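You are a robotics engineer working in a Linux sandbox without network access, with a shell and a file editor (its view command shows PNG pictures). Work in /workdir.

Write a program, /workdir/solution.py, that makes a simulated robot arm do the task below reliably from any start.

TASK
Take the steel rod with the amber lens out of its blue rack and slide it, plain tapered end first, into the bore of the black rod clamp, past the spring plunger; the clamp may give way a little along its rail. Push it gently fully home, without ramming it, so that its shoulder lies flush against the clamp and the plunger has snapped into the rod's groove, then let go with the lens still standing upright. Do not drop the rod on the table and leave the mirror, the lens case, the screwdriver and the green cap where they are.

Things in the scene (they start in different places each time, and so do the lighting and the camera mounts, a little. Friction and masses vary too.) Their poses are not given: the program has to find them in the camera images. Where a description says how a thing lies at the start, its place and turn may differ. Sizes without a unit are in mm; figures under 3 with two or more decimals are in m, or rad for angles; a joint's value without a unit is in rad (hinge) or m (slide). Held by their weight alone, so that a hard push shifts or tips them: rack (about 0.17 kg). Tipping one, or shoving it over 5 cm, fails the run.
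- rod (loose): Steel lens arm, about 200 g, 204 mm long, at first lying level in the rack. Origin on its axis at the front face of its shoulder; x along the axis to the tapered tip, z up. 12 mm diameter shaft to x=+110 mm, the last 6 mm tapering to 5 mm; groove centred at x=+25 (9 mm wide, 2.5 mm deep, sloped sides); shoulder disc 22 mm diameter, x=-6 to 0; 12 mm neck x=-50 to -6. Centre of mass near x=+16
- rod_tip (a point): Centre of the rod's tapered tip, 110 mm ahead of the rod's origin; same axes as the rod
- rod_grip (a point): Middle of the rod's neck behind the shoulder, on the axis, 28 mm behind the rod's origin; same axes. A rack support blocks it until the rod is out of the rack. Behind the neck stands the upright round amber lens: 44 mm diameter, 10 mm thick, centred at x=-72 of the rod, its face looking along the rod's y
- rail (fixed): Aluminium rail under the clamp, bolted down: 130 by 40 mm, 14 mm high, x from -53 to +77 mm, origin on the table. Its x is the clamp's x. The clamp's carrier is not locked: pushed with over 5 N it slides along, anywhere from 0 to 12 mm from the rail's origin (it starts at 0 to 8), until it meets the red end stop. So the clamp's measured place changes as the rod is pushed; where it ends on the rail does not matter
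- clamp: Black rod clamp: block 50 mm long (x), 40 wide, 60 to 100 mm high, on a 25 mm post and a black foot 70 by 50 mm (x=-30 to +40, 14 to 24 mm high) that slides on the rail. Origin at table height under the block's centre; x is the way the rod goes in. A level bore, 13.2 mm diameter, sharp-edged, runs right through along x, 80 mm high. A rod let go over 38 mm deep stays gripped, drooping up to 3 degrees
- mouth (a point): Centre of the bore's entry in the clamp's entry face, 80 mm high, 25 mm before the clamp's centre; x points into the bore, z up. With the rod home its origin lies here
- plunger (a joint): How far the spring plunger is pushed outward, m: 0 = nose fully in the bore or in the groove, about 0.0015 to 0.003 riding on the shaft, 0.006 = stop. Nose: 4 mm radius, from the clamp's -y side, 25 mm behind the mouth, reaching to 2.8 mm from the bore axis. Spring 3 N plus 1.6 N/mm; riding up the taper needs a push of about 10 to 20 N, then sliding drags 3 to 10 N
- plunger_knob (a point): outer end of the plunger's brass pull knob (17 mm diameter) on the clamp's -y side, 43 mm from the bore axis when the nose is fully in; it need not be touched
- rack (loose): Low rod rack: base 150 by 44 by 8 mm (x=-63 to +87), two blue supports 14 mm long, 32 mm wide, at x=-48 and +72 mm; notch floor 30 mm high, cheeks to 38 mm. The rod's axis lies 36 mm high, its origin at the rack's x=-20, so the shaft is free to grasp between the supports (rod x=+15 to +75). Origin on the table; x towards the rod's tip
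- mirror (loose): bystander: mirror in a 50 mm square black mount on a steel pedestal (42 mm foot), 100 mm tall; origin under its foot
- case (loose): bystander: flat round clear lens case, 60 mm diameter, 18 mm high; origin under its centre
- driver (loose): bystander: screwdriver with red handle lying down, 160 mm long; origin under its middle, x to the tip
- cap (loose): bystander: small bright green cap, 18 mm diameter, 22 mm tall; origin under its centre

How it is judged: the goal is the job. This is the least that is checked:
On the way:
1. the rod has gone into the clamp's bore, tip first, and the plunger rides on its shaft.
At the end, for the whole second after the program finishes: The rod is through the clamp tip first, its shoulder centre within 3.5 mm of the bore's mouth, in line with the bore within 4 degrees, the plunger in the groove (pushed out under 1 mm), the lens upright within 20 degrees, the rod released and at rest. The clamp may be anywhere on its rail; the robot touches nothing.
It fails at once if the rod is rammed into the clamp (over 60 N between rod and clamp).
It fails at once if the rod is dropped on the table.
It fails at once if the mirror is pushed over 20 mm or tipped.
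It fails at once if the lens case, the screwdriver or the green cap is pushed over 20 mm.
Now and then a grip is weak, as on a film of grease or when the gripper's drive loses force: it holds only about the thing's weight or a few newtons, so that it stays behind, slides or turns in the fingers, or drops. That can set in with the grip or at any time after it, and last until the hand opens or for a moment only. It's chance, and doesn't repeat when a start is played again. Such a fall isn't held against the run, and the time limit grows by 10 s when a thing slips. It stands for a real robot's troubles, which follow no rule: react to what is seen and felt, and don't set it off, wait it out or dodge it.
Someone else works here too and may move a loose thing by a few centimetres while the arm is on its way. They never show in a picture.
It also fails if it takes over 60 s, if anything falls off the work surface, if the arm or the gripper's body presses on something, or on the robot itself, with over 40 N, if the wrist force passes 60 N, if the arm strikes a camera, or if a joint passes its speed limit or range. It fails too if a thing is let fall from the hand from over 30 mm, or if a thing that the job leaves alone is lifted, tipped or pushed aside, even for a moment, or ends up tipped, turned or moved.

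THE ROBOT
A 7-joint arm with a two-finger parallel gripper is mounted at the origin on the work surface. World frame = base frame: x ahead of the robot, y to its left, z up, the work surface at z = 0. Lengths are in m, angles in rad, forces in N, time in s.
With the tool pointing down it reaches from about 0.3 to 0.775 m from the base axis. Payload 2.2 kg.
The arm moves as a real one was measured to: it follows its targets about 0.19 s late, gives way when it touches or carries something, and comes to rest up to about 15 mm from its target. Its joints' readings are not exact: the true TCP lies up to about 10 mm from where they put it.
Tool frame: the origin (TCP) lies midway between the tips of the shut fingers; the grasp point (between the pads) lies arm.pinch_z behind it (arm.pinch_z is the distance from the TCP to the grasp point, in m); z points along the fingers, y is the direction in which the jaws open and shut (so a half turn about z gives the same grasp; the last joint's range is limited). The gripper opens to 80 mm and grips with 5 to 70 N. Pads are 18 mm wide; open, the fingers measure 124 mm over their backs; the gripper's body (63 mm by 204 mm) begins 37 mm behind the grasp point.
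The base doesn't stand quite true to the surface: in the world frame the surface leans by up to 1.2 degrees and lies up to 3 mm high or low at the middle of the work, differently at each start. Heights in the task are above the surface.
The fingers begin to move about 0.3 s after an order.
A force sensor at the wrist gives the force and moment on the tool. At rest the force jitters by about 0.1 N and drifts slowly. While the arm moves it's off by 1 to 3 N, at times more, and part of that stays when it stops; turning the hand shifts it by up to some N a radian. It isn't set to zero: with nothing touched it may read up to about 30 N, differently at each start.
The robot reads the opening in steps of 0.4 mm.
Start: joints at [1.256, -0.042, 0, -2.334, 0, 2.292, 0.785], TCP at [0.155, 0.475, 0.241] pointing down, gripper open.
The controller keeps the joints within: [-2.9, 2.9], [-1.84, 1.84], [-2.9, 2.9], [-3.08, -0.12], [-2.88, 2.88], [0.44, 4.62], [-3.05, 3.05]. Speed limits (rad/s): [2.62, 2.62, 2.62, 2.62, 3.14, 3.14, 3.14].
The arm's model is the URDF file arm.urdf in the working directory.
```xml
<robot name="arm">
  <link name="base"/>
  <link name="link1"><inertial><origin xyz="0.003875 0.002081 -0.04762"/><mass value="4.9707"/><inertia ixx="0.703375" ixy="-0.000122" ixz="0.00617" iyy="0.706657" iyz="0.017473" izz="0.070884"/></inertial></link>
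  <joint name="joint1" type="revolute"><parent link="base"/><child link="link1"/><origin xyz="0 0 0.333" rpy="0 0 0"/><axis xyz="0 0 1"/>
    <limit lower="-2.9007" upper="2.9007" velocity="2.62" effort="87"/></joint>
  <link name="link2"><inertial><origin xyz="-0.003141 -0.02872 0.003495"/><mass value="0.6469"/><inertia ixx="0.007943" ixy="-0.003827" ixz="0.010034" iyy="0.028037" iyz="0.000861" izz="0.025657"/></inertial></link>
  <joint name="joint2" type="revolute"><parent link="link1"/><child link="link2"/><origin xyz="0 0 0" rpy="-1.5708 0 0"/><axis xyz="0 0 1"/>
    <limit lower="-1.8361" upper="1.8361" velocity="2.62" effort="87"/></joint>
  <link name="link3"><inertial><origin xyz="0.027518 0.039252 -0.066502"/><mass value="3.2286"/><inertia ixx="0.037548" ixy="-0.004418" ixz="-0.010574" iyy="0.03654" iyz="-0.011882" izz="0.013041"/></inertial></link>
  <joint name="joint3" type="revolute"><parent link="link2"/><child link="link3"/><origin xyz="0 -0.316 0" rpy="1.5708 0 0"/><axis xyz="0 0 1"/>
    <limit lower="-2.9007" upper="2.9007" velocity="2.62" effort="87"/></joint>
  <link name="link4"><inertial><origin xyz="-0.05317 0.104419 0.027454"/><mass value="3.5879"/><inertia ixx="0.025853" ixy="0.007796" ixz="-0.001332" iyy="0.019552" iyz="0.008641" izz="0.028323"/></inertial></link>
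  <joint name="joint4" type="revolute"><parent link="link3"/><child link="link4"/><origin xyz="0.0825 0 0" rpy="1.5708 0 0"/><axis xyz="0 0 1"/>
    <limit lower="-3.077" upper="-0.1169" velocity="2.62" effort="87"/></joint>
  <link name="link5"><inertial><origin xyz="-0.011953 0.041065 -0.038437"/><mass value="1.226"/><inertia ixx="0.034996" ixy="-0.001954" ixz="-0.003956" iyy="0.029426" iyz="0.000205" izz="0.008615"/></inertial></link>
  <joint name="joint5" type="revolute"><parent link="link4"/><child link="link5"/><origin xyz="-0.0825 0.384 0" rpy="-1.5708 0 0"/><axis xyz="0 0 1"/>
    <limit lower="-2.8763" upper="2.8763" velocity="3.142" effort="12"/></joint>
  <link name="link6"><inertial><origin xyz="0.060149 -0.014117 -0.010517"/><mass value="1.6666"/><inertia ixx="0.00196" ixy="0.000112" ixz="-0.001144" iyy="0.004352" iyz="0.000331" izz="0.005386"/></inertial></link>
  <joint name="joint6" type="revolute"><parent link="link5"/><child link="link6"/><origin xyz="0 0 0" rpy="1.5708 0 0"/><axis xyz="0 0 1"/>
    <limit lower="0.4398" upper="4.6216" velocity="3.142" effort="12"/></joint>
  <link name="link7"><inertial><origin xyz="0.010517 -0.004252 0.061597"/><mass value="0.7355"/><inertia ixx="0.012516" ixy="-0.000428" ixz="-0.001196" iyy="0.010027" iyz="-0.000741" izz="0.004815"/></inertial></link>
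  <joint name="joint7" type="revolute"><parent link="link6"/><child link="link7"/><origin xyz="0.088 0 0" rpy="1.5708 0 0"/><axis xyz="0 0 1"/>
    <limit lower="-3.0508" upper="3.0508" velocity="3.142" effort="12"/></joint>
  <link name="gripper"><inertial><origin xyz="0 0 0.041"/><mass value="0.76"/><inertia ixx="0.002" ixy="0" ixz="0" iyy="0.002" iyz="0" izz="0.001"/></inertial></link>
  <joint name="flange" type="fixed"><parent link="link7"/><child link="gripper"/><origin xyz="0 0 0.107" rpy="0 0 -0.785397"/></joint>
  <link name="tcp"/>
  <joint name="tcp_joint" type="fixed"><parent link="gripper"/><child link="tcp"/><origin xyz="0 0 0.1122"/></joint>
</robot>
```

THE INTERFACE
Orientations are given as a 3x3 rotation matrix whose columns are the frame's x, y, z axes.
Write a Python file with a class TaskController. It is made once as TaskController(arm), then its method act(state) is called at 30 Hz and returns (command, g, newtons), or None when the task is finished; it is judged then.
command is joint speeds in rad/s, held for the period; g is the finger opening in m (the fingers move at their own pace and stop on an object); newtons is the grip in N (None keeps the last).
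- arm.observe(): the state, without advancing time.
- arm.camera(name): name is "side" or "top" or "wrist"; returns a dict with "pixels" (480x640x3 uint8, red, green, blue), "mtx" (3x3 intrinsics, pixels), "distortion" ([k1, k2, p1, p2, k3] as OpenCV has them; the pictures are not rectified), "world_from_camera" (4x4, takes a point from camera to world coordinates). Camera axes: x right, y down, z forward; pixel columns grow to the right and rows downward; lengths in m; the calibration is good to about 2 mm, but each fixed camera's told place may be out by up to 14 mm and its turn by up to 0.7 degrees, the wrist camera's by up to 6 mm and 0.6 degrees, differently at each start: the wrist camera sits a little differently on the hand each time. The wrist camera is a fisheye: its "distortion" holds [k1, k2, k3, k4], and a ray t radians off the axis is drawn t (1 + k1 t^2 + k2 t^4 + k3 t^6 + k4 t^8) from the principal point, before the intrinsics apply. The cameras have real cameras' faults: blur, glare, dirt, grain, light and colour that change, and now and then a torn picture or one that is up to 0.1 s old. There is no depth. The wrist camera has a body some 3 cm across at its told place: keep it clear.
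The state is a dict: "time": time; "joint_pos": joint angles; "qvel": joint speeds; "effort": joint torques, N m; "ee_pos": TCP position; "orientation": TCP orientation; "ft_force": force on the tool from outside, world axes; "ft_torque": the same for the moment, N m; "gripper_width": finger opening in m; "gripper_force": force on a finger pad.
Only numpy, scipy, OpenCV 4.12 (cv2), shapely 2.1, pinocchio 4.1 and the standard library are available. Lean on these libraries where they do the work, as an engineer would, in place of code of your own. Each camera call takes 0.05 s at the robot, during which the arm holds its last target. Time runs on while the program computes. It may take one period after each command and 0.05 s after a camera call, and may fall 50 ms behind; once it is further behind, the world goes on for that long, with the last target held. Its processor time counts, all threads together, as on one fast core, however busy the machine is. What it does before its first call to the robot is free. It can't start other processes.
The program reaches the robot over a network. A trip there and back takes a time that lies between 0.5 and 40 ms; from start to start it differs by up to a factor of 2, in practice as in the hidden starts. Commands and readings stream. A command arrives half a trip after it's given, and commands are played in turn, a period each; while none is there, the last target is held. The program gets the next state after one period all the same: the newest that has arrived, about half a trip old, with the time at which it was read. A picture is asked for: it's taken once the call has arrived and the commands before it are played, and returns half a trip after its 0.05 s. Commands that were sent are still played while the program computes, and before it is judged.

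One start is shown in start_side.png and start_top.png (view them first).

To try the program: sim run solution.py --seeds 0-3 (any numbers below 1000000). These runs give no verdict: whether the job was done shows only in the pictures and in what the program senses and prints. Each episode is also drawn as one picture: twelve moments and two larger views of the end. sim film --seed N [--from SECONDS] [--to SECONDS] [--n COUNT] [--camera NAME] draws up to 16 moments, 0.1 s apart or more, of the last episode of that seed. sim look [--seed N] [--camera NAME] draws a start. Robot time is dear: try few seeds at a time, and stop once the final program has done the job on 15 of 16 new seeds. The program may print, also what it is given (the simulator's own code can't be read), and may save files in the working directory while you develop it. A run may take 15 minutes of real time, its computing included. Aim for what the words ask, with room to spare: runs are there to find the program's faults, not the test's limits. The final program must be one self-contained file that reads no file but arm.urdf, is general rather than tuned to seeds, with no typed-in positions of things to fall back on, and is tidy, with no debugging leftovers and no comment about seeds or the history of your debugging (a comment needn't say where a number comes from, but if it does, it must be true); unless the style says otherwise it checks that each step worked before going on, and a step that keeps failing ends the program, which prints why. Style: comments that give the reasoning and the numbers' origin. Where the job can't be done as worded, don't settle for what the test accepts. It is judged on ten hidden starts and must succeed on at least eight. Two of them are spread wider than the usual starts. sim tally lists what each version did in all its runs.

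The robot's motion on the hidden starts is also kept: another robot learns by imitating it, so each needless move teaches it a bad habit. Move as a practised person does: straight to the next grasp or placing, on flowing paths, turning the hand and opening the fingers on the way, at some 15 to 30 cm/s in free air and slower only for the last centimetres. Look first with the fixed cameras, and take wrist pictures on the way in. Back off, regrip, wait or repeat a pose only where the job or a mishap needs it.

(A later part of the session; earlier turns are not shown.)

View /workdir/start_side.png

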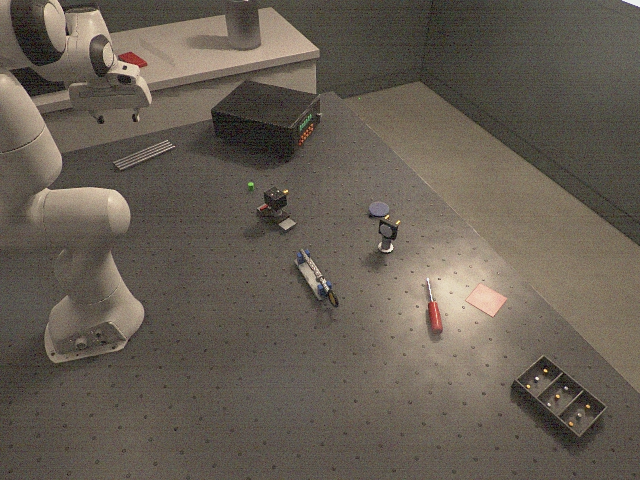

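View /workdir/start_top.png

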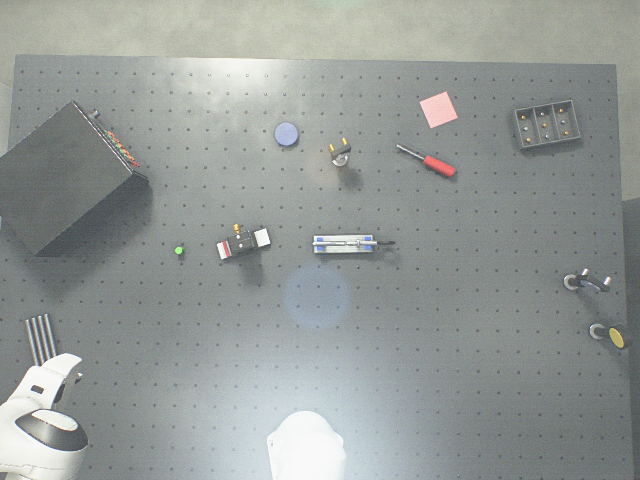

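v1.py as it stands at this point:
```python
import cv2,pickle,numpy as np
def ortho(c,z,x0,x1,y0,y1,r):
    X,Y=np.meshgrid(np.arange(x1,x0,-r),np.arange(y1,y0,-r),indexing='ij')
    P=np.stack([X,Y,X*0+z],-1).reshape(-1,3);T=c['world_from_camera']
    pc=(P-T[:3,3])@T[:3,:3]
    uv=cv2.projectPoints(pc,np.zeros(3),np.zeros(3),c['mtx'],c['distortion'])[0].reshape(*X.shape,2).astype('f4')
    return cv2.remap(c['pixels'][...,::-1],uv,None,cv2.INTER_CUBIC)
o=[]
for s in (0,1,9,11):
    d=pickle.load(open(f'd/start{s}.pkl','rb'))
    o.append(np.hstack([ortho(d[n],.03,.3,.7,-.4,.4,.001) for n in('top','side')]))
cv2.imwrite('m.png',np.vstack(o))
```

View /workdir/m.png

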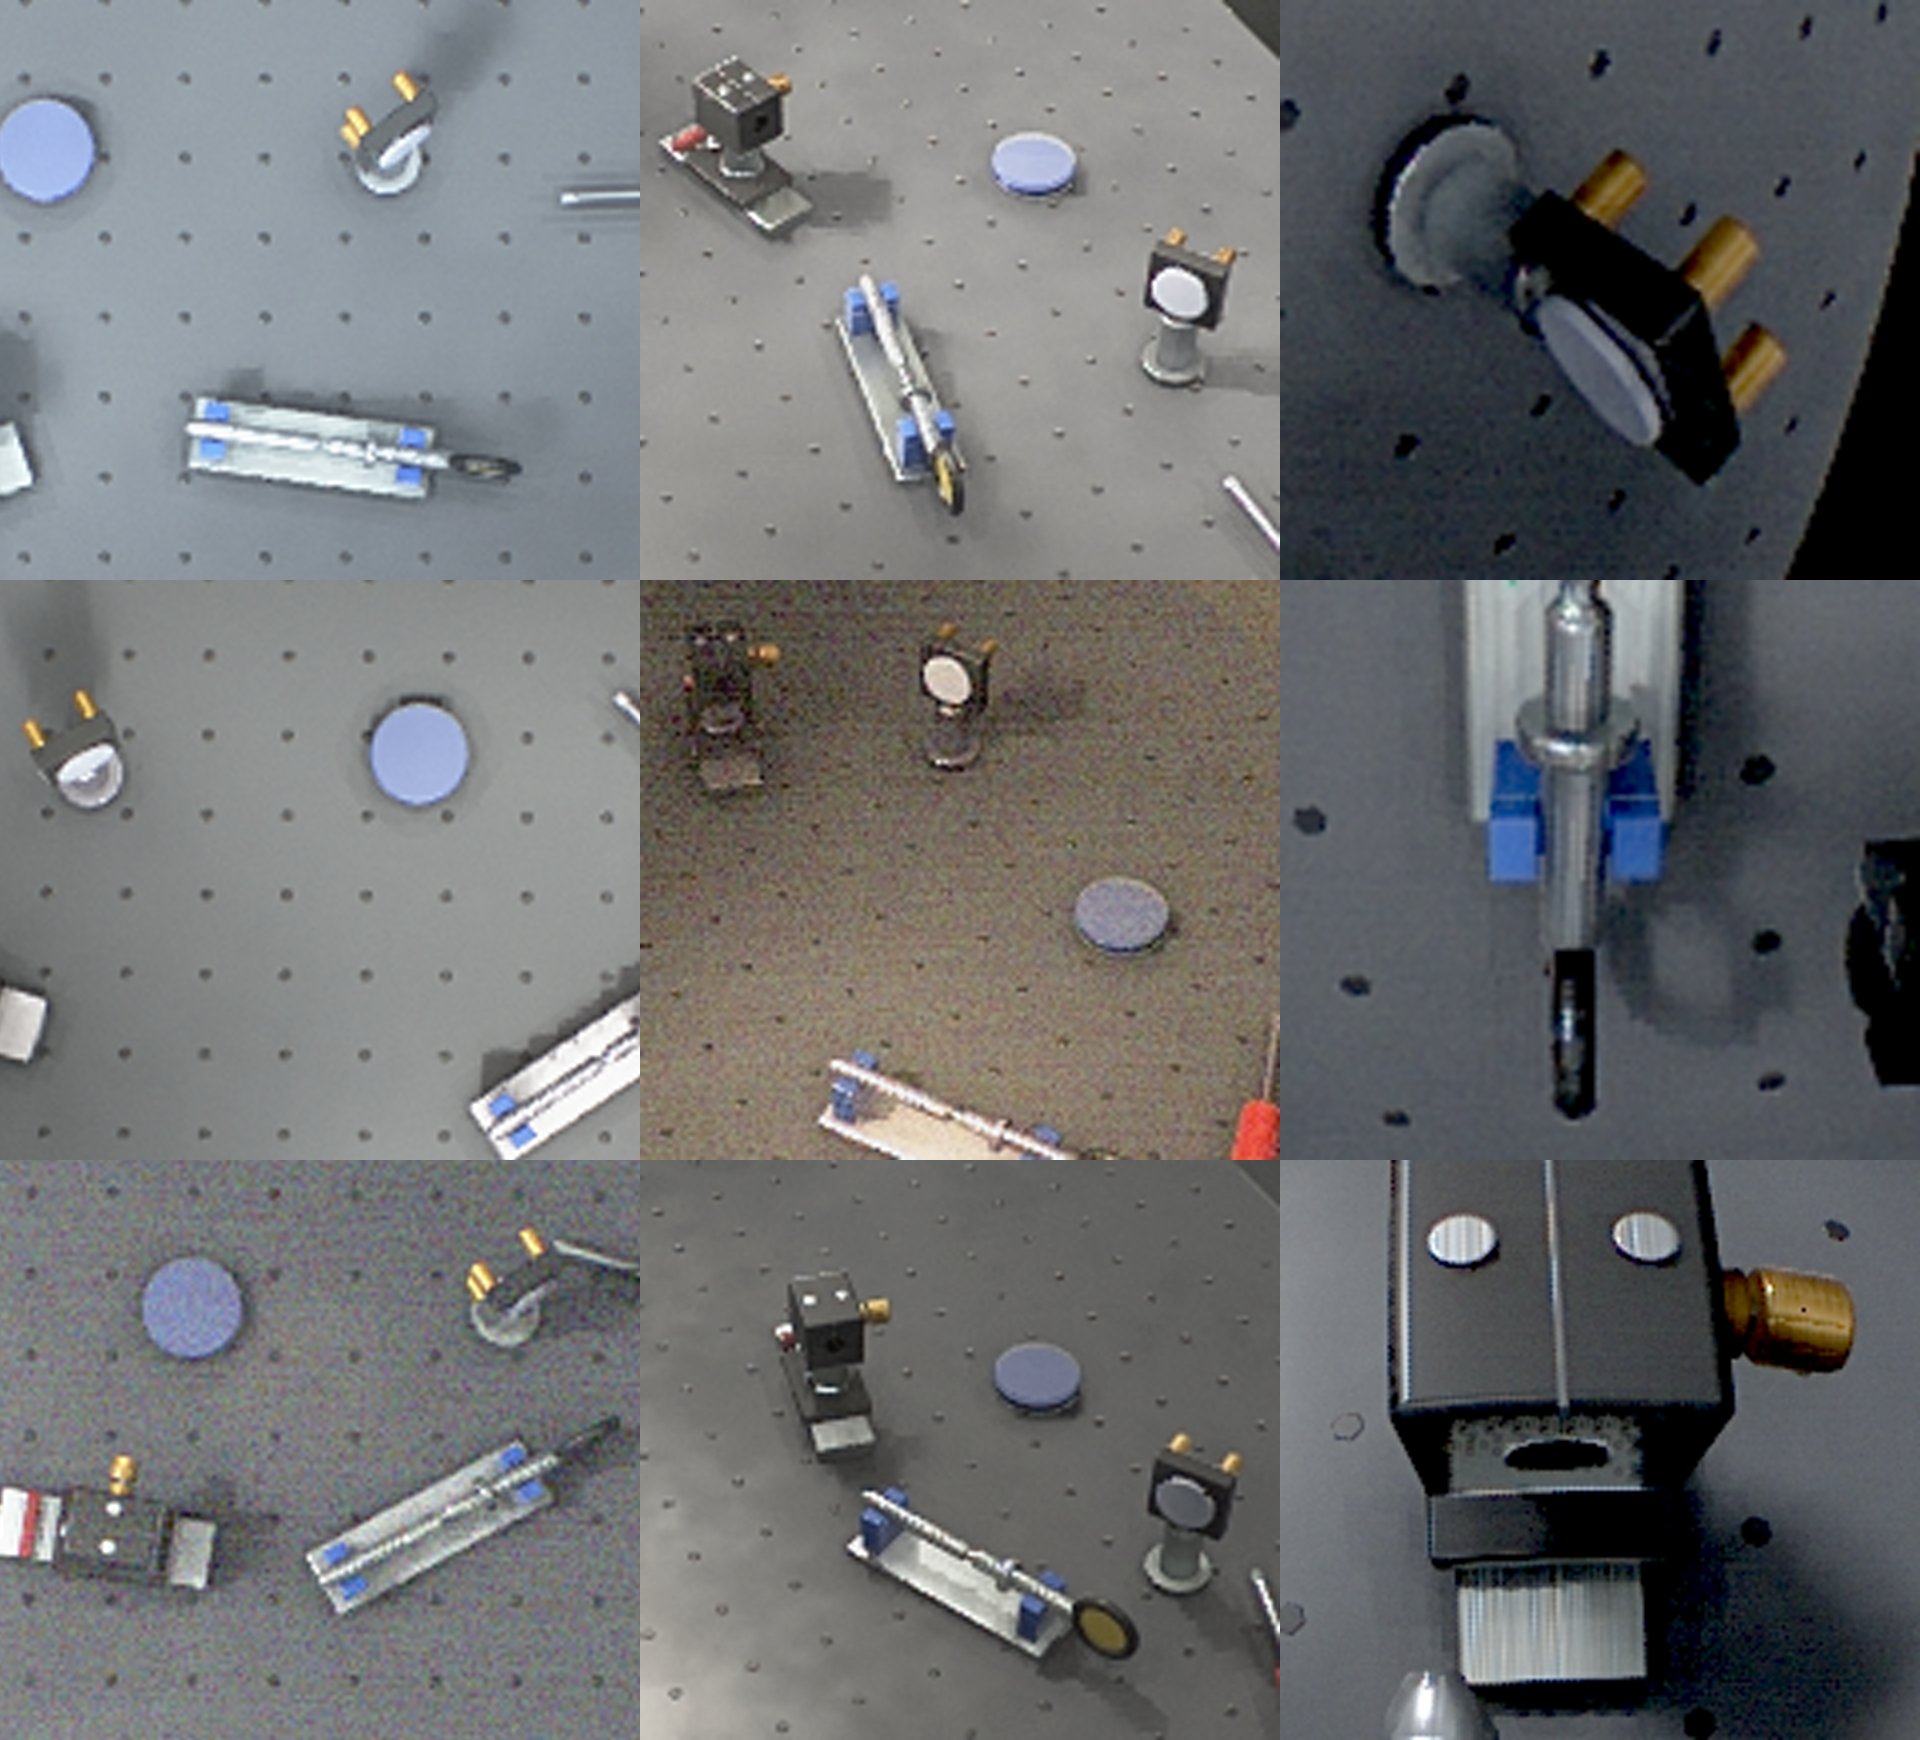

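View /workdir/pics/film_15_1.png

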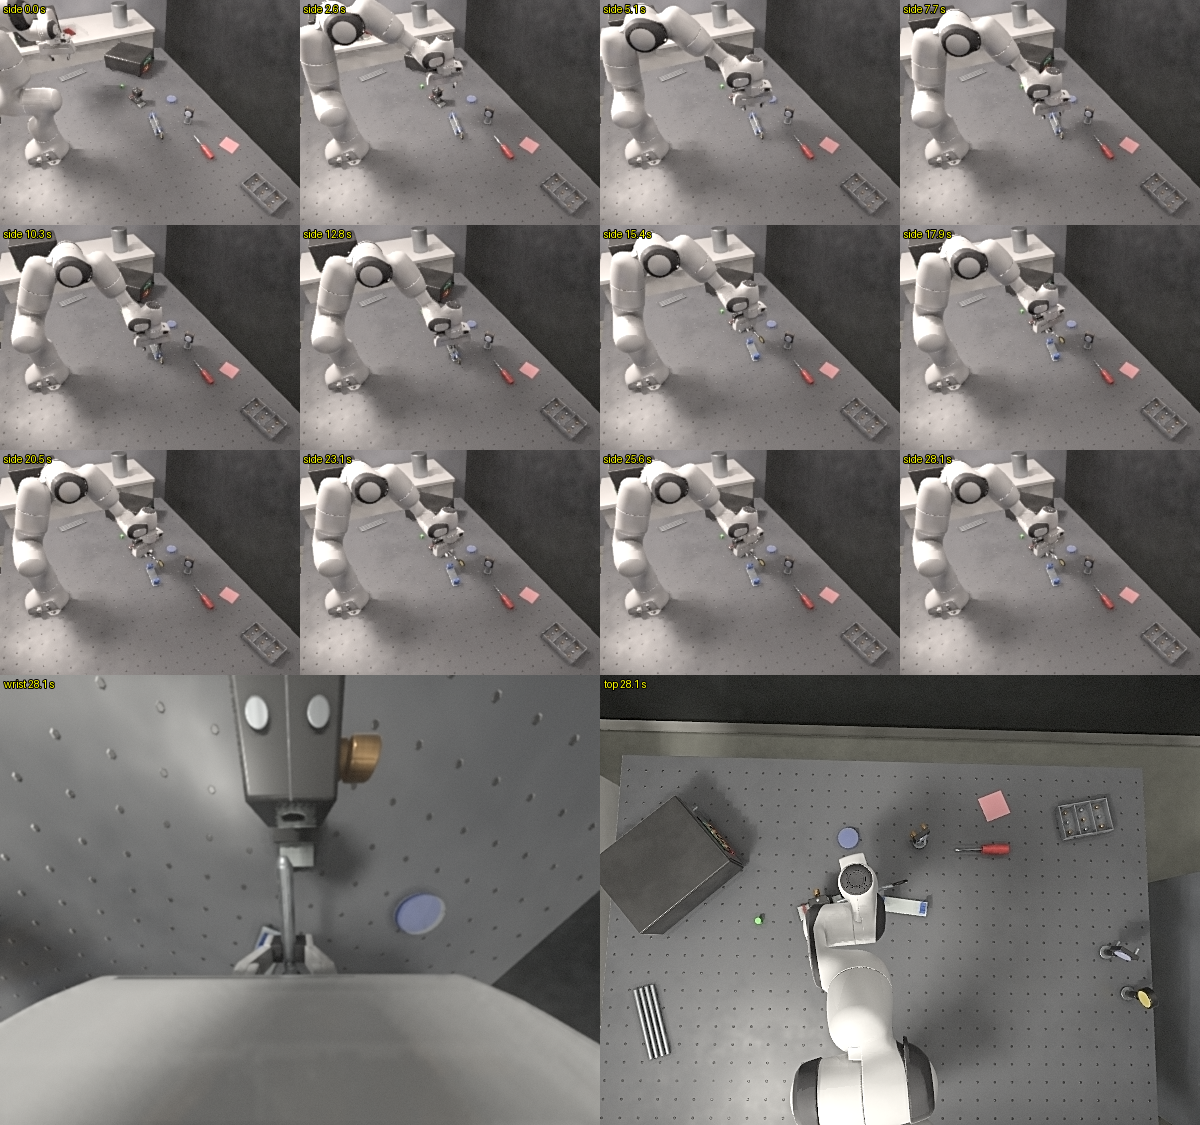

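```bash
cd /workdir; cat > a_head.py <<'E'
"""Take the lens rod from its rack and seat it in the rod clamp.

In the rack only the shaft is free, and the shaft is what goes into the bore, so the job takes two grips:
by the shaft until the clamp holds the rod, then by the neck to push it home.

The top camera gives rough places. The wrist camera, taking pictures on the way, gives exact ones: edge
models of the things are fitted to its pictures. Fingers, rod and clamp are all measured with that one
camera, so its mounting error and the joints' reading errors largely cancel.

The job is a generator that yields one command per period. Picture analysis is cut into short slices that
run between commands, so that the arm need not stop for it.

Lengths are in m, except in the shape models, which are in mm like the task's description.
"""
from collections import deque
from dataclasses import dataclass
from functools import cached_property

import cv2
import numpy as np
import pinocchio as pin
from scipy.interpolate import BSpline

cv2.setNumThreads(1)  # the time of all threads is charged, so more of them gain nothing

DT = 1 / 30
MM = 1e-3
DEG = np.pi / 180
X, Y, Z = np.eye(3)


class Failure(Exception):
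    """A step that can't be made to work; the text says why."""


# ---------------------------------------------------------------- frames

def frame(position=(0, 0, 0), rotation=np.eye(3)):
    T = np.eye(4)
    T[:3, :3], T[:3, 3] = rotation, position
    return T


def turn(vector):
    return pin.exp3(np.asarray(vector, float))


def inverse(T):
    return frame(-T[:3, :3].T @ T[:3, 3], T[:3, :3].T)


def apply(T, points):
    return points @ T[:3, :3].T + T[:3, 3]


def heading(T):
    return np.arctan2(T[1, 0], T[0, 0])


def unit(v):
    return v / (np.linalg.norm(v, axis=-1, keepdims=True) + 1e-12)


def capped(v, length):
    return v * min(1.0, length / (np.linalg.norm(v) + 1e-12))


E
cat > b_vision.py <<'E'
# ---------------------------------------------------------------- shape models (mm)

# What an edge should look like: colour inside minus colour outside, as red, green, blue.
ANY, BRIGHT, DARK, BLUE, BRASS = (0, 0, 0), (1, 1, 1), (-1, -1, -1), (-1, 0, 1), (1, 0, -1)


class Outline:
    """Points along the edges of a thing as seen from `eye`, and the solids that may hide them."""

    def __init__(self, eye):
        self.eye = eye
        self.pixel = np.linalg.norm(eye) / 247  # mm that one wrist camera pixel covers there
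        self.origin = np.zeros(3)  # added to the coordinates of the parts that follow
        self.slides = 0.0  # 1 for parts that follow the model's one sliding freedom
        self.segments, self.boxes, self.cylinders = [], [], []

    def line(self, a, b, outward, look, weight=1.0):
        self.segments.append((*(self.origin + a), *(self.origin + b), *outward, *look, weight, self.slides))

    def box(self, low, high, look=ANY, weight=1.0, crease=0.5, bevel=0.0, underside=True):
        """Silhouette edges have `look`; edges between two visible faces may have any contrast."""
        corners = np.array([low, high], float) + [[bevel], [-bevel]]
        self.boxes.append(corners + self.origin + [[0.2], [-0.2]])
        eye = self.eye - self.origin
        facing = (eye < corners[0], eye > corners[1])
        for k, i, j in ((0, 1, 2), (1, 0, 2), (2, 0, 1)) if weight else ():
            for si, sj in ((0, 0), (0, 1), (1, 0), (1, 1)):
                faces = int(facing[si][i]) + int(facing[sj][j])
                if faces == 0 or (faces == 2 and not crease) or (j == 2 and sj == 0 and not underside):
                    continue
                a, out = corners[0].copy(), np.zeros(3)
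                a[i], a[j] = corners[si, i], corners[sj, j]
                out[i], out[j] = 2 * si - 1, 2 * sj - 1
                if faces == 1:  # the line of sight grazes the bevel where its normal is square to that line
                    out[i] *= abs(eye[j] - a[j])
                    out[j] *= abs(eye[i] - a[i])
                out /= np.hypot(out[i], out[j]) + 1e-9
                a += bevel * out
                b = a.copy()
                b[k] = corners[1, k]
                self.line(a, b, out, look if faces == 1 else ANY, weight * (1 if faces == 1 else crease))

    def arc(self, centre, axis, radius, look, weight=1.0, half=None):
        """A circle about a coordinate axis, or only the half of it that lies towards `half`."""
        u, v = np.delete(np.eye(3), axis, 0)
        for angle in np.arange(12) * np.pi / 6:
            out = np.cos(angle) * u + np.sin(angle) * v
            if half is None or out @ half > 0:
                along = (np.cos(angle) * v - np.sin(angle) * u) * radius * np.pi / 12
                middle = centre + 0.99 * radius * out  # the straight piece then straddles the circle
                self.line(middle - along, middle + along, out, look, weight)

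    def cone(self, start, axis, length, radii, look=ANY, weight=1.0, ends=False):
        """A cylinder or cone along a coordinate axis: its flanks and, with `ends`, its ends' outline."""
        direction = np.eye(3)[axis]
        start = np.array(start, float)
        end = start + length * direction
        self.cylinders.append((start + self.origin, axis, length, min(radii) - 0.4))
        sight = self.eye - self.origin - start
        ahead = sight[axis]
        sight[axis] = 0
        distance = np.linalg.norm(sight)
        sight /= distance + 1e-9
        if weight and distance > max(radii):
            lean = max(radii) / distance
            side = np.cross(direction, sight) * np.sqrt(1 - lean ** 2)
            for out in (lean * sight + side, lean * sight - side):
                self.line(start + radii[0] * out, end + radii[1] * out, out, look, weight)
        if ends:
            self.arc(start, axis, radii[0], look, weight, sight if ahead > 0 else -sight)
            self.arc(end, axis, radii[1], look, weight, sight if ahead < length else -sight)

    def samples(self):
        """Points some 4 pixels apart: place, tangent, outward direction, look, weight, sliding share."""
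        rows = np.array(self.segments)
        span = rows[:, 3:6] - rows[:, :3]
        pixels = np.linalg.norm(np.cross(span, unit(rows[:, :3] - self.eye)), axis=1) / self.pixel
        counts = np.clip(np.round(pixels / 4), 1, 20).astype(int)
        share = np.concatenate([(np.arange(n) + 0.5) / n for n in counts])
        rows[:, 12] *= np.minimum(1, pixels / 3)
        rows, span = np.repeat(rows, counts, 0), np.repeat(span, counts, 0)
        return rows[:, :3] + span * share[:, None], unit(span), rows[:, 6:9], rows[:, 9:12], rows[:, 12], rows[:, 13]

    def hides(self, points):
        """Which points have one of the solids between them and the eye."""
        ray = self.eye - points + 1e-9
        hidden = np.zeros(len(points), bool)
        for low, high in self.boxes:
            a, b = (low - points) / ray, (high - points) / ray
            hidden |= np.minimum(a, b).max(1).clip(0) < np.maximum(a, b).min(1).clip(None, 1)
        for start, axis, length, radius in self.cylinders:
            offset, across = points - start, 1 - np.eye(3)[axis]
            a, b = (0.2 - offset[:, axis]) / ray[:, axis], (length - 0.2 - offset[:, axis]) / ray[:, axis]
            square = ray ** 2 @ across
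            nearest = -(offset * ray) @ across / square
            chord = np.sqrt((nearest ** 2 - (offset ** 2 @ across - radius ** 2) / square).clip(0))
            hidden |= (np.maximum(np.minimum(a, b), nearest - chord).clip(0)
                       < np.minimum(np.maximum(a, b), nearest + chord))
        return hidden


# Sizes are the task's; those it doesn't give (marked "seen") were measured in wrist pictures.

def rod_shape(o, slide=0.0):
    """In the rod's own frame. Steel mirrors its surroundings, so its edges may have any contrast."""
    o.cone((29.5, 0, 0), 0, 37.5, (6, 6))
    o.cone((67, 0, 0), 0, 37, (6, 6))
    o.cone((104, 0, 0), 0, 6, (6, 2.5), weight=2)
    o.line((110, -2.5, 0), (110, 2.5, 0), X, ANY, 2)
    o.cone((0, 0, 0), 0, 20.5, (6, 6))
    o.cone((-6, 0, 0), 0, 6, (11, 11), ends=True)
    o.cone((-50, 0, 0), 0, 44, (6, 6))
    o.cone((-72, -5, 0), 1, 10, (22, 22), DARK, ends=True)


def rack_shape(o, slide):
    """Rack and rod, in the frame of a rod in its proper place; the rod may lie `slide` further along."""
    o.origin = np.array([20.0, 0, -36])
    o.box((-63, -22, 0), (87, 22, 8), BRIGHT, crease=1, underside=False)
    for x in (-48, 72):
        o.box((x - 7, -16, 8), (x + 7, 16, 30), weight=0)
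        for y in (-16, 7):  # the cheeks are 9 wide (seen)
            o.box((x - 7, y, 30), (x + 7, y + 9, 38), BLUE, weight=2, crease=0.25, underside=False)
    o.origin, o.slides = slide * X, 1.0
    rod_shape(o)


def clamp_shape(o, slide):
    """In the mouth's frame. The rail's origin lies `slide` (-12 to 0) ahead of the clamp's."""
    o.origin = np.array([25.0, 0, -80])
    o.box((-25, -20, 60), (25, 20, 100), DARK, crease=0.2, bevel=1.5)  # bevel seen
    half = max(0.45, o.pixel)  # a thin white line runs along the top; blur makes it 2 pixels wide at least
    for side in (-1, 1):
        o.line((-23, side * half, 100), (23, side * half, 100), side * Y, BRIGHT)
        o.arc(np.array([0, side * 11, 101.5]), 2, 4, BRIGHT, 1.5)  # screw heads (seen)
    o.arc(np.array([-25, 0, 80]), 0, 6.6, DARK, 0.5)
    o.cone((0, -43, 80), 1, 13, (8.5, 8.5), BRASS)
    o.box((-30, -25, 14), (40, 25, 24), DARK, weight=0.4, crease=0)
    o.origin, o.slides = o.origin + slide * X, 1.0
    o.box((-53, -20, 0), (77, 20, 14), BRIGHT, crease=1, underside=False)


def finger_shape(o, gap):
    """The fingertips in the tool frame (all seen): a black pad on a white carrier."""
    pad = [(7.6, -3.5), (3.9, -2.0), (2.4, -4.9), (-3.0, -2.2), (-6.4, -4.8), (-7.7, -8.5), (-7.3, -18.1)]
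    for s in (-1, 1):
        def at(x, y, z):
            return np.array([x, s * (gap / 2 + y), z])
        o.line(at(8.6, 8.1, -5.3), at(8.6, 8.1, -19), s * Y, DARK, 2)
        o.line(at(8.6, 13.1, -5), at(8.6, 13.1, -19), s * Y, ANY)
        o.line(at(8.6, 14, -19.5), at(8.6, 25, -34.5), s * Y, ANY, 0.5)
        o.line(at(8.6, -1, -5.2), at(8.6, 8, -5.2), Z, DARK, 2)
        o.line(at(8.6, 8, -4.8), at(8.6, 13, -4.8), Z, ANY)
        o.line(at(-7.9, -0.9, -19), at(-7.9, 7, -19), -Z, DARK)
        o.line(at(-7.9, 7.4, -19), at(8.6, 7.4, -19), s * Y, DARK)
        for (x0, z0), (x1, z1) in zip(pad, pad[1:]):
            o.line(at(x0, -0.9, z0), at(x1, -0.9, z1), -s * Y, DARK)


def hand_solids(o, gap, holding):
    """What of the hand stands in the wrist camera's view, in the tool frame, with a little to spare."""
    o.box((-33, -104, -110), (33, 104, -58), weight=0)
    for s in (-1, 1):
        for width, low, high in ((16, -22, 1), (28, -60, -20)):
            near, far = sorted((s * (gap / 2 - 2), s * (gap / 2 + width)))
            o.box((-11, near, low), (11, far, high), weight=0)
    if holding is not None:
        o.cone(holding[:3, 3] / MM - 60 * X, 0, 172, (8, 8), weight=0)


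# Colour spots for finding a thing roughly: x, y, z, colour, weight; the first spot anchors the search.
# Each list is in the frame of the thing's shape model, whose height above the table comes first.
RACK_SPOTS = 36, (
    [(x, y, 2, "blue", 3) for x in (92, -28) for y in (-11.5, 11.5)]
    + [(x, y, -28, "light", 0.5) for x in (5, 30, 55) for y in (-16, 16)]
    + [(x, y, -36, "light", -0.4) for x in (5, 55) for y in (-30, 30)]
    + [(x, y, 0, "blue", -0.7) for x in (-42, 30, 77, 107) for y in (-11.5, 11.5)]
    + [(x, y, 2, "blue", -0.7) for x in (92, -28) for y in (-25, 0, 25)]
    + [(x, 0, z, "light", -1) for x, z in ((-60, 18), (-72, 20), (-84, 16))])
CLAMP_SPOTS = 80, (
    [(25, -37, 4, "brass", 5)]
    + [(79, y, -58, "red", 1.2) for y in (-12, 0, 12)]
    + [(x, y, -66, "light", 0.8) for x in (-23, 92) for y in (-13, 13)]
    + [(x, y, 20, "light", -0.6) for x in (8, 42) for y in (-12, 12)]
    + [(25, y, 21, "light", 0.4) for y in (-11, 11)]
    + [(x, y, -80, "light", -0.4) for x in (-23, 92) for y in (-28, 28)]
    + [(x, y, 10, "brass", -0.8) for x, y in ((8, -37), (42, -37), (25, -54), (25, -10), (25, 10))])
MIRROR_SPOTS = 75, (
    [(-16, y, 17, "brass", 4) for y in (-17, 17)]
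    + [(-1, y, 25, "light", -0.7) for y in (-18, 0, 18)]
    + [(x, y, 22, "brass", -0.7) for x, y in ((-16, 0), (0, -17), (0, 17), (-34, -17), (-34, 17), (-16, -33), (-16, 33))]
    + [(14, 0, -70, "light", 0.7)])


# ---------------------------------------------------------------- pictures

@dataclass
class Fix:
    """Where a thing was found. `score` runs from 0 to 1: how much of its model the picture bears out."""
    pose: np.ndarray
    slide: float = 0.0
    score: float = 0.0
    points: int = 0  # edge points of the model that were in view


class View:
    """One picture. For the wrist camera, `hand` is (tool pose, finger gap, rod's pose in the tool or None)."""

    def __init__(self, shot, pose, hand=None):
        self.pixels, self.matrix, self.distortion = shot["pixels"], shot["mtx"], np.ravel(shot["distortion"])
        self.pose, self.hand = pose, hand

    def project(self, points):
        """Written out because OpenCV's projections also work out Jacobians, too slow for the searches."""
        p = (points - self.pose[:3, 3]) @ self.pose[:3, :3]
        off = np.sqrt(p[..., 0] ** 2 + p[..., 1] ** 2) + 1e-12
        k = self.distortion
        if self.hand:
            t = np.minimum(np.arctan2(off, p[..., 2]), 1.9)
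            s = t * t
            radius = t * (1 + s * (k[0] + s * (k[1] + s * (k[2] + s * k[3]))))
        else:  # tangential distortion is far below these cameras' mounting errors
            t = off / np.maximum(p[..., 2], 1e-3)
            s = t * t
            radius = t * (1 + s * (k[0] + s * (k[1] + s * k[4])))
        return p[..., :2] * (radius / off)[..., None] * self.matrix.diagonal()[:2] + self.matrix[:2, 2]

    def on_plane(self, pixels, height):
        undistort = cv2.fisheye.undistortPoints if self.hand else cv2.undistortPoints
        flat = undistort(np.asarray(pixels, float).reshape(-1, 1, 2), self.matrix, self.distortion)[:, 0]
        rays = np.c_[flat, np.ones(len(flat))] @ self.pose[:3, :3].T
        return self.pose[:3, 3] + rays * ((height - self.pose[2, 3]) / np.minimum(rays[:, 2:], -1e-3))

    def sees(self, points):
        uv = self.project(points)
        seen = ((uv > 3) & (uv < (636, 476))).all(1)
        if self.hand:
            tool, gap, holding = self.hand
            solids = Outline(apply(inverse(tool), self.pose[:3, 3]) / MM)
            hand_solids(solids, gap / MM, holding)
            seen &= ~solids.hides(apply(inverse(tool), points) / MM)
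        return seen

    @cached_property
    def smooth(self):
        return cv2.GaussianBlur(self.pixels.astype(np.float32), (5, 5), 0.7)

    @cached_property
    def colours(self):
        """Colour evidence against the local median, which takes out colour casts, glare and shade."""
        small = cv2.medianBlur(cv2.resize(self.pixels, (80, 60), interpolation=cv2.INTER_AREA), 21 if self.hand else 9)
        r, g, b = cv2.split(self.smooth - cv2.resize(small, (640, 480)))
        cool = np.tanh((b - r) / 50)
        return {"blue": np.maximum(cool, 0), "brass": np.maximum(np.minimum(-cool, np.tanh((g - b) / 25)), 0),
                "red": np.tanh(np.maximum(r - g, 0) / 50), "light": np.tanh((r + g + b) / 75)}


def lookup(image, uv):
    return cv2.remap(image, uv.astype(np.float32), None, cv2.INTER_LINEAR, borderMode=cv2.BORDER_REPLICATE)


def find_spots(view, model, near=None, reach=0.0, swing=np.pi):
    """Search place and heading of a standing thing by its colours: anywhere, or within `reach` and `swing`
    of the pose `near`. A generator, like all slow work here: it yields where it may be interrupted."""
    height, spots = model
    height = height * MM if near is None else near[2, 3]
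    points = np.array([s[:3] for s in spots]) * MM
    names, weights = np.array([s[3] for s in spots]), np.array([s[4] for s in spots], float)
    full = np.abs(weights[(weights > 0) | (names == "light")]).sum()

    def turned(angles, p):
        c, s = np.cos(angles)[:, None], np.sin(angles)[:, None]
        return np.stack([c * p[:, 0] - s * p[:, 1], s * p[:, 0] + c * p[:, 1], 0 * c + p[:, 2] + height], -1)

    def rate(poses):
        uv = view.project(turned(poses[:, 2], points) + (poses * (1, 1, 0))[:, None])
        return sum(lookup(view.colours[n], uv[:, names == n]) @ weights[names == n] for n in set(names)) / full

    evidence = view.colours[names[0]]
    yield
    rows, columns = np.nonzero(evidence > 0.3)
    if len(rows) == 0:
        return Fix(frame())
    order = np.argsort(-cv2.blur(evidence, (3, 3))[rows, columns])[:6000]
    anchors = view.on_plane(np.c_[columns, rows][order], height + points[0, 2])[:, :2]
    if near is None:  # in front of the robot and not far outside its reach
        distance = np.linalg.norm(anchors, axis=1)
        anchors = anchors[(distance > 0.2) & (distance < 0.9) & (anchors[:, 0] > 0.1)]
    else:
        anchors = anchors[np.linalg.norm(anchors - apply(near, points[0])[:2], axis=1) < reach]
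    if len(anchors) == 0:
        return Fix(frame())
    angles = np.arange(-swing, swing + 1e-6, 4 * DEG) + (0 if near is None else heading(near))
    first = np.unique(np.round(anchors / (3 * MM)) @ (1, 4096), return_index=True)[1]
    anchors = anchors[np.sort(first)[:300 if near is None else 120]]
    places = anchors[:, None] - turned(angles, points[:1])[:, 0, :2]
    poses = np.c_[places.reshape(-1, 2), np.tile(angles, len(anchors))]
    scores = []
    for k in range(0, len(poses), 2000):
        scores.extend(rate(poses[k:k + 2000]))
        yield
    noise = np.random.default_rng(0)
    for scale in (1.0, 0.6, 0.3):  # polish the best few
        best = poses[np.argsort(scores)[-20:]]
        poses = np.r_[best, np.repeat(best, 20, 0) + scale * noise.normal(size=(400, 3)) * (2 * MM, 2 * MM, 2 * DEG)]
        scores = rate(poses)
    x, y, angle = poses[scores.argmax()]
    rotation = turn(angle * Z) if near is None else turn((angle - heading(near)) * Z) @ near[:3, :3]
    return Fix(frame((x, y, height), rotation), score=float(scores.max()))


def edge_profiles(view, shape, pose, slide, reach):
    """Scan the picture across each visible edge point of the model, `reach` pixels either way.

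    Returns the points' weights, the pixels each moves across its edge per unit of the model's seven freedoms
    (shift, turn, slide), and along each scan the strength (0 to 1) and exact place of the edges found."""
    outline = Outline(apply(inverse(pose), view.pose[:3, 3]) / MM)
    shape(outline, slide / MM)
    data = outline.samples()
    seen = ~outline.hides(data[0]) & view.sees(apply(pose, data[0] * MM))
    if seen.sum() < 12:
        return None
    points, tangent, outward, look, weight, slides = (a[seen] for a in data)
    points = points * MM
    uv = view.project(apply(pose, points))
    gradient = (view.project(apply(pose, points[:, None] + 1e-5 * np.eye(3))) - uv[:, None]) / 1e-5
    along = unit(np.einsum("nk,nkc->nc", tangent, gradient))
    normal = along[:, ::-1] * (1, -1)
    normal *= np.where(np.einsum("nk,nkc,nc->n", outward, gradient, normal) < 0, -1, 1)[:, None]
    shift = np.einsum("nkc,nc->nk", gradient, normal)
    jacobian = np.c_[shift, np.cross(points, shift), shift[:, 0] * slides]

    steps = np.arange(-reach - 1.5, reach + 2)
    scan = uv[:, None] + steps[:, None] * normal[:, None]
    colour = sum(lookup(view.smooth, scan + k * along[:, None]) for k in (-1.3, 0, 1.3)) / 3
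    drop = colour[:, :-1] - colour[:, 1:]
    size = np.sqrt(np.einsum("nsc,nsc->ns", drop, drop))
    before, here, after = size[:, :-2], size[:, 1:-1], size[:, 2:]
    peak = (here > before) & (here >= after)
    grain = 1 + 3 * np.percentile(size, 35)
    strength = peak * here ** 2 / (here ** 2 + grain ** 2)
    # Sharpening halos flank every strong edge: a peak counts less beside a stronger one.
    strength *= here / (cv2.dilate(here, np.ones((1, 7), np.uint8)) + 1e-6)
    strength *= np.where(np.einsum("nsc,nc->ns", drop[:, 1:-1], look) < 0, 0.3, 1)
    place = np.arange(-reach, reach + 1) + peak * 0.5 * (after - before) / np.maximum(2 * here - before - after, 1e-6)
    return weight, jacobian, strength.astype(np.float32), place


def fit_edges(view, shape, guess, spread, pivot=(0, 0, 0)):
    """Fit a shape model to the picture's edges. `spread` holds the standard deviations of the guess: shift of
    the point `pivot` along the model's x, y, z (mm), turn about them (degrees), slide (mm)."""
    root = np.diag(np.array(spread) * (MM, MM, MM, DEG, DEG, DEG, MM))
    root[:3, 3:6] = pin.skew(np.array(pivot) * MM) @ root[3:6, 3:6]
    noise = np.random.default_rng(0)
    x = np.zeros(7)  # the correction, in standard deviations

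    def corrected():
        d = root @ x
        return guess.pose @ frame(d[:3], turn(d[3:6])), guess.slide + d[6]

    for reach, blurs, widths in ((18, (3.5, 2.5, 1.8, 1.3), (1.5, 1.2)), (6, (), (1.5, 1.2, 1.0, 0.8, 0.8, 0.7, 0.7))):
        scans = edge_profiles(view, shape, *corrected(), reach)
        if scans is None:
            return Fix(guess.pose, guess.slide)
        weight, jacobian, strength, place = scans
        jacobian = jacobian @ root
        yield
        # A narrowing random search first, so that no edge is taken for its neighbour.
        step, scatter = np.zeros(7), np.eye(7)
        starts = np.arange(len(weight), dtype=np.int32) * strength.shape[1]
        for blur in blurs:
            field = cv2.GaussianBlur(strength, (2 * int(2.5 * blur) + 1, 1), blur, borderType=cv2.BORDER_CONSTANT)
            field = np.minimum(field * blur * 2.5, 1).ravel()
            trials = step + noise.normal(size=(500, 7)) @ scatter.T
            moved = cv2.gemm(trials.astype(np.float32), jacobian.T.astype(np.float32), 1, None, 0)
            index = (moved + (reach + 0.5)).clip(0, 2 * reach).astype(np.int32) + starts
            rating = np.einsum("tn,n->t", field[index], weight / weight.sum()) - 0.003 * ((x + trials) ** 2).sum(1)
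            best = trials[np.argsort(rating)[-20:]]
            step = best[-8:].mean(0)
            scatter = np.linalg.cholesky(1.3 * np.cov(best.T) + 1e-3 * np.eye(7))
        yield
        # Then least squares, each point drawn to the edges near it. The variance of 2 pixels squared is
        # generous because the errors of points on one edge are not independent.
        for width in widths:
            pull = strength * np.exp(-0.5 * ((place - (jacobian @ step)[:, None]) / width) ** 2)
            support = pull.sum(1)
            target = (pull * place).sum(1) / (support + 1e-9)
            weighted = jacobian.T * (weight * support / (support + 0.3) / 2)
            step = np.linalg.solve(weighted @ jacobian + np.eye(7), weighted @ target - x)
        x += step
    return Fix(*corrected(), float(np.average(support.clip(0, 1), weights=weight)), len(weight))


def finish(work):
    """Run interruptible work to its end at once."""
    try:
        while True:
            next(work)
    except StopIteration as end:
        return end.value


E
cat > dev.py <<'E'
import pickle,time
exec(open('a_head.py').read()+open('b_vision.py').read())
np.set_printoptions(precision=2,suppress=True,linewidth=170)
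def desc(f): return f"p={f.pose[:3,3]*1e3} yaw={heading(f.pose)/DEG:.1f} n={f.pose[:2,2]/DEG} sl={f.slide*1e3:.1f} sc={f.score:.2f}/{f.points}"
def draw(view,items,size=(640,480),gam=.6,pad=15):
    U=[]
    for shape,f in items:
        o=Outline(apply(inverse(f.pose),view.pose[:3,3])/MM);shape(o,f.slide/MM);P=o.samples()[0];W=apply(f.pose,P*MM)
        U.append(view.project(W)[~o.hides(P)&view.sees(W)])
    A=np.vstack(U)
    if len(A)==0: A=np.array([[0,0],[640,480.]])
    c=(A.min(0)+A.max(0))/2;k=(np.array(size)/(np.ptp(A,axis=0)+2*pad)).min();off=np.array(size)/2-k*c
    im=view.pixels[...,::-1]; g=gam if im.mean()<110 else 1
    im=cv2.warpAffine(((im/255.)**g*255).astype('u1'),np.c_[np.eye(2)*k,off],size,flags=cv2.INTER_CUBIC)
    for u,col in zip(U,[(0,255,0),(0,0,255),(255,0,255)]):
        for p in u*k+off: cv2.circle(im,(int(p[0]*16),int(p[1]*16)),18,col,-1,cv2.LINE_AA,4)
    return im
def sheet(ims,n,fn='m.png'):
    ims=list(ims)
    while len(ims)%n: ims.append(ims[0]*0)
    cv2.imwrite(fn,np.vstack([np.hstack(ims[i:i+n]) for i in range(0,len(ims),n)]))
E
cat > t1.py <<'E'
from dev import *
o=[]
for s in range(14):
    d=pickle.load(open(f'd/start{s}.pkl','rb'))
    for n in ('top','side'):
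        v=View(d[n],d[n]['world_from_camera']);t=time.process_time()
        F=[finish(find_spots(v,m)) for m in (RACK_SPOTS,CLAMP_SPOTS,MIRROR_SPOTS)]
        print(s,n,' | '.join(f"{f.pose[0,3]*1e3:4.0f} {f.pose[1,3]*1e3:4.0f} {heading(f.pose)/DEG:4.0f} {f.score:.2f}" for f in F),round(time.process_time()-t,2))
        if n=='top': o.append(draw(v,[(rack_shape,F[0]),(clamp_shape,F[1]),(lambda o,s:o.box((-6,-25,-25),(6,25,25)),F[2])],(480,360)))
    st=d['st'];T=frame(st['ee_pos'],st['orientation']);v=View(d['wrist'],d['wrist']['world_from_camera'],(T,1,None))
    t=time.process_time();f=finish(fit_edges(v,finger_shape,Fix(T,st['gripper_width']),(3,3,3,0,0,0,0)));print('    fingers',-(inverse(T)@f.pose)[:3,3]*1e3,round(f.score,2),f.points,round(time.process_time()-t,3))
sheet(o,4)
E
python t1.py
```

View /workdir/m.png

```text
0 top  618 -200   85 0.95 |  526  185   73 0.92 |  736   27  177 0.94 2.24
0 side  602 -206   85 0.76 |  583 -268  -49 0.53 |  720   22  179 0.80 0.3
    fingers [ 2.25 -2.66  0.93] 0.72 88 0.019
1 top  531  -68   83 0.94 |  523  168  111 0.88 |  710  -84 -150 0.94 0.34
1 side  538 -100   83 0.76 |  529  137  111 0.65 |  715 -116 -149 0.83 0.2
    fingers [1.44 3.34 0.12] 0.64 93 0.013
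2 top  591 -159   93 0.90 |  473  101   70 0.89 |  775 -103 -139 0.88 1.57
2 side  598 -150   93 0.76 |  503   86  135 0.37 |  781  -87 -135 0.61 0.21
    fingers [ 3.61 -1.09 -1.33] 0.66 88 0.01
3 top  620 -297  105 0.93 |  428  131   92 0.94 |  730   66 -114 0.83 0.27
3 side  622 -292  108 0.49 |  436  126   96 0.61 |  443  125  170 0.52 0.26
    fingers [-1.45 -0.97  1.92] 0.71 103 0.016
4 top  527 -232  124 0.95 |  542  160   76 0.89 |  689  101 -157 0.93 0.29
4 side  531 -242  124 0.70 |  540  152   77 0.47 |  691   92 -151 0.62 0.28
    fingers [-1.55 -0.74 -5.46] 0.67 98 0.012
5 top  499 -232   52 0.93 |  500  217   83 0.83 |  737 -121 -124 0.92 0.24
5 side  496 -233   53 0.79 |  499  233   92 0.38 |  748 -111 -110 0.67 0.19
    fingers [-4.85 -1.72 -2.92] 0.52 102 0.012
6 top  518 -110  107 0.93 |  525  208   89 0.86 |  670 -106 -140 0.93 0.25
6 side  528  -88  107 0.78 |  537  233   88 0.50 |  682  -87 -137 0.76 0.23
    fingers [-0.81 -2.42  3.28] 0.71 91 0.009
7 top  498 -379   78 0.94 |  567   82   80 0.95 |  720  -65 -152 0.92 0.3
7 side  491 -373   78 0.85 |  563  100   80 0.58 |  722  457  -34 0.64 0.31
    fingers [-0.72  1.13  0.39] 0.7 102 0.011
8 top  457 -324   52 0.87 |  494  214  103 0.87 |  749   -6 -158 0.89 0.3
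8 side  457 -329   54 0.69 |  492  200  104 0.53 |  744  -15 -165 0.52 0.21
    fingers [0.56 1.8  0.54] 0.63 101 0.011
9 top  560 -101   58 0.87 |  459    9   98 0.82 |  725  111 -135 0.89 0.33
9 side  533 -105   60 0.76 |  435    8  103 0.64 |  692  114 -148 0.55 0.22
    fingers [-0.56 -2.76  0.93] 0.7 102 0.013
10 top  418 -277   58 0.90 |  490   57   78 0.93 |  664  -96 -137 0.92 0.26
10 side  423 -260   60 0.74 |  492   80   79 0.45 |  670  -77 -125 0.70 0.16
    fingers [ 2.95  2.94 -3.49] 0.75 96 0.011
11 top  505 -349  121 0.65 |  443   30   74 0.67 |  690 -146 -149 0.86 0.24
11 side  528 -342  122 0.79 |  459   39   64 0.48 |  719 -134 -145 0.81 0.23
    fingers [ 4.   -1.82 -2.54] 0.68 95 0.012
12 top  560 -261   89 0.92 |  549   60   78 0.91 |  738   67 -146 0.94 0.26
12 side  557 -264   89 0.80 |  541   58   80 0.59 |  731   74 -150 0.62 0.25
    fingers [-2.96 -0.23  2.9 ] 0.73 103 0.01
13 top  598 -140  118 0.90 |  570   56   82 0.88 |  714 -157 -157 0.91 0.25
13 side  546  -93  -61 0.72 |  549   43   81 0.48 |  693 -171 -146 0.81 0.22
    fingers [-0.45 -3.2   1.74] 0.76 95 0.012
```

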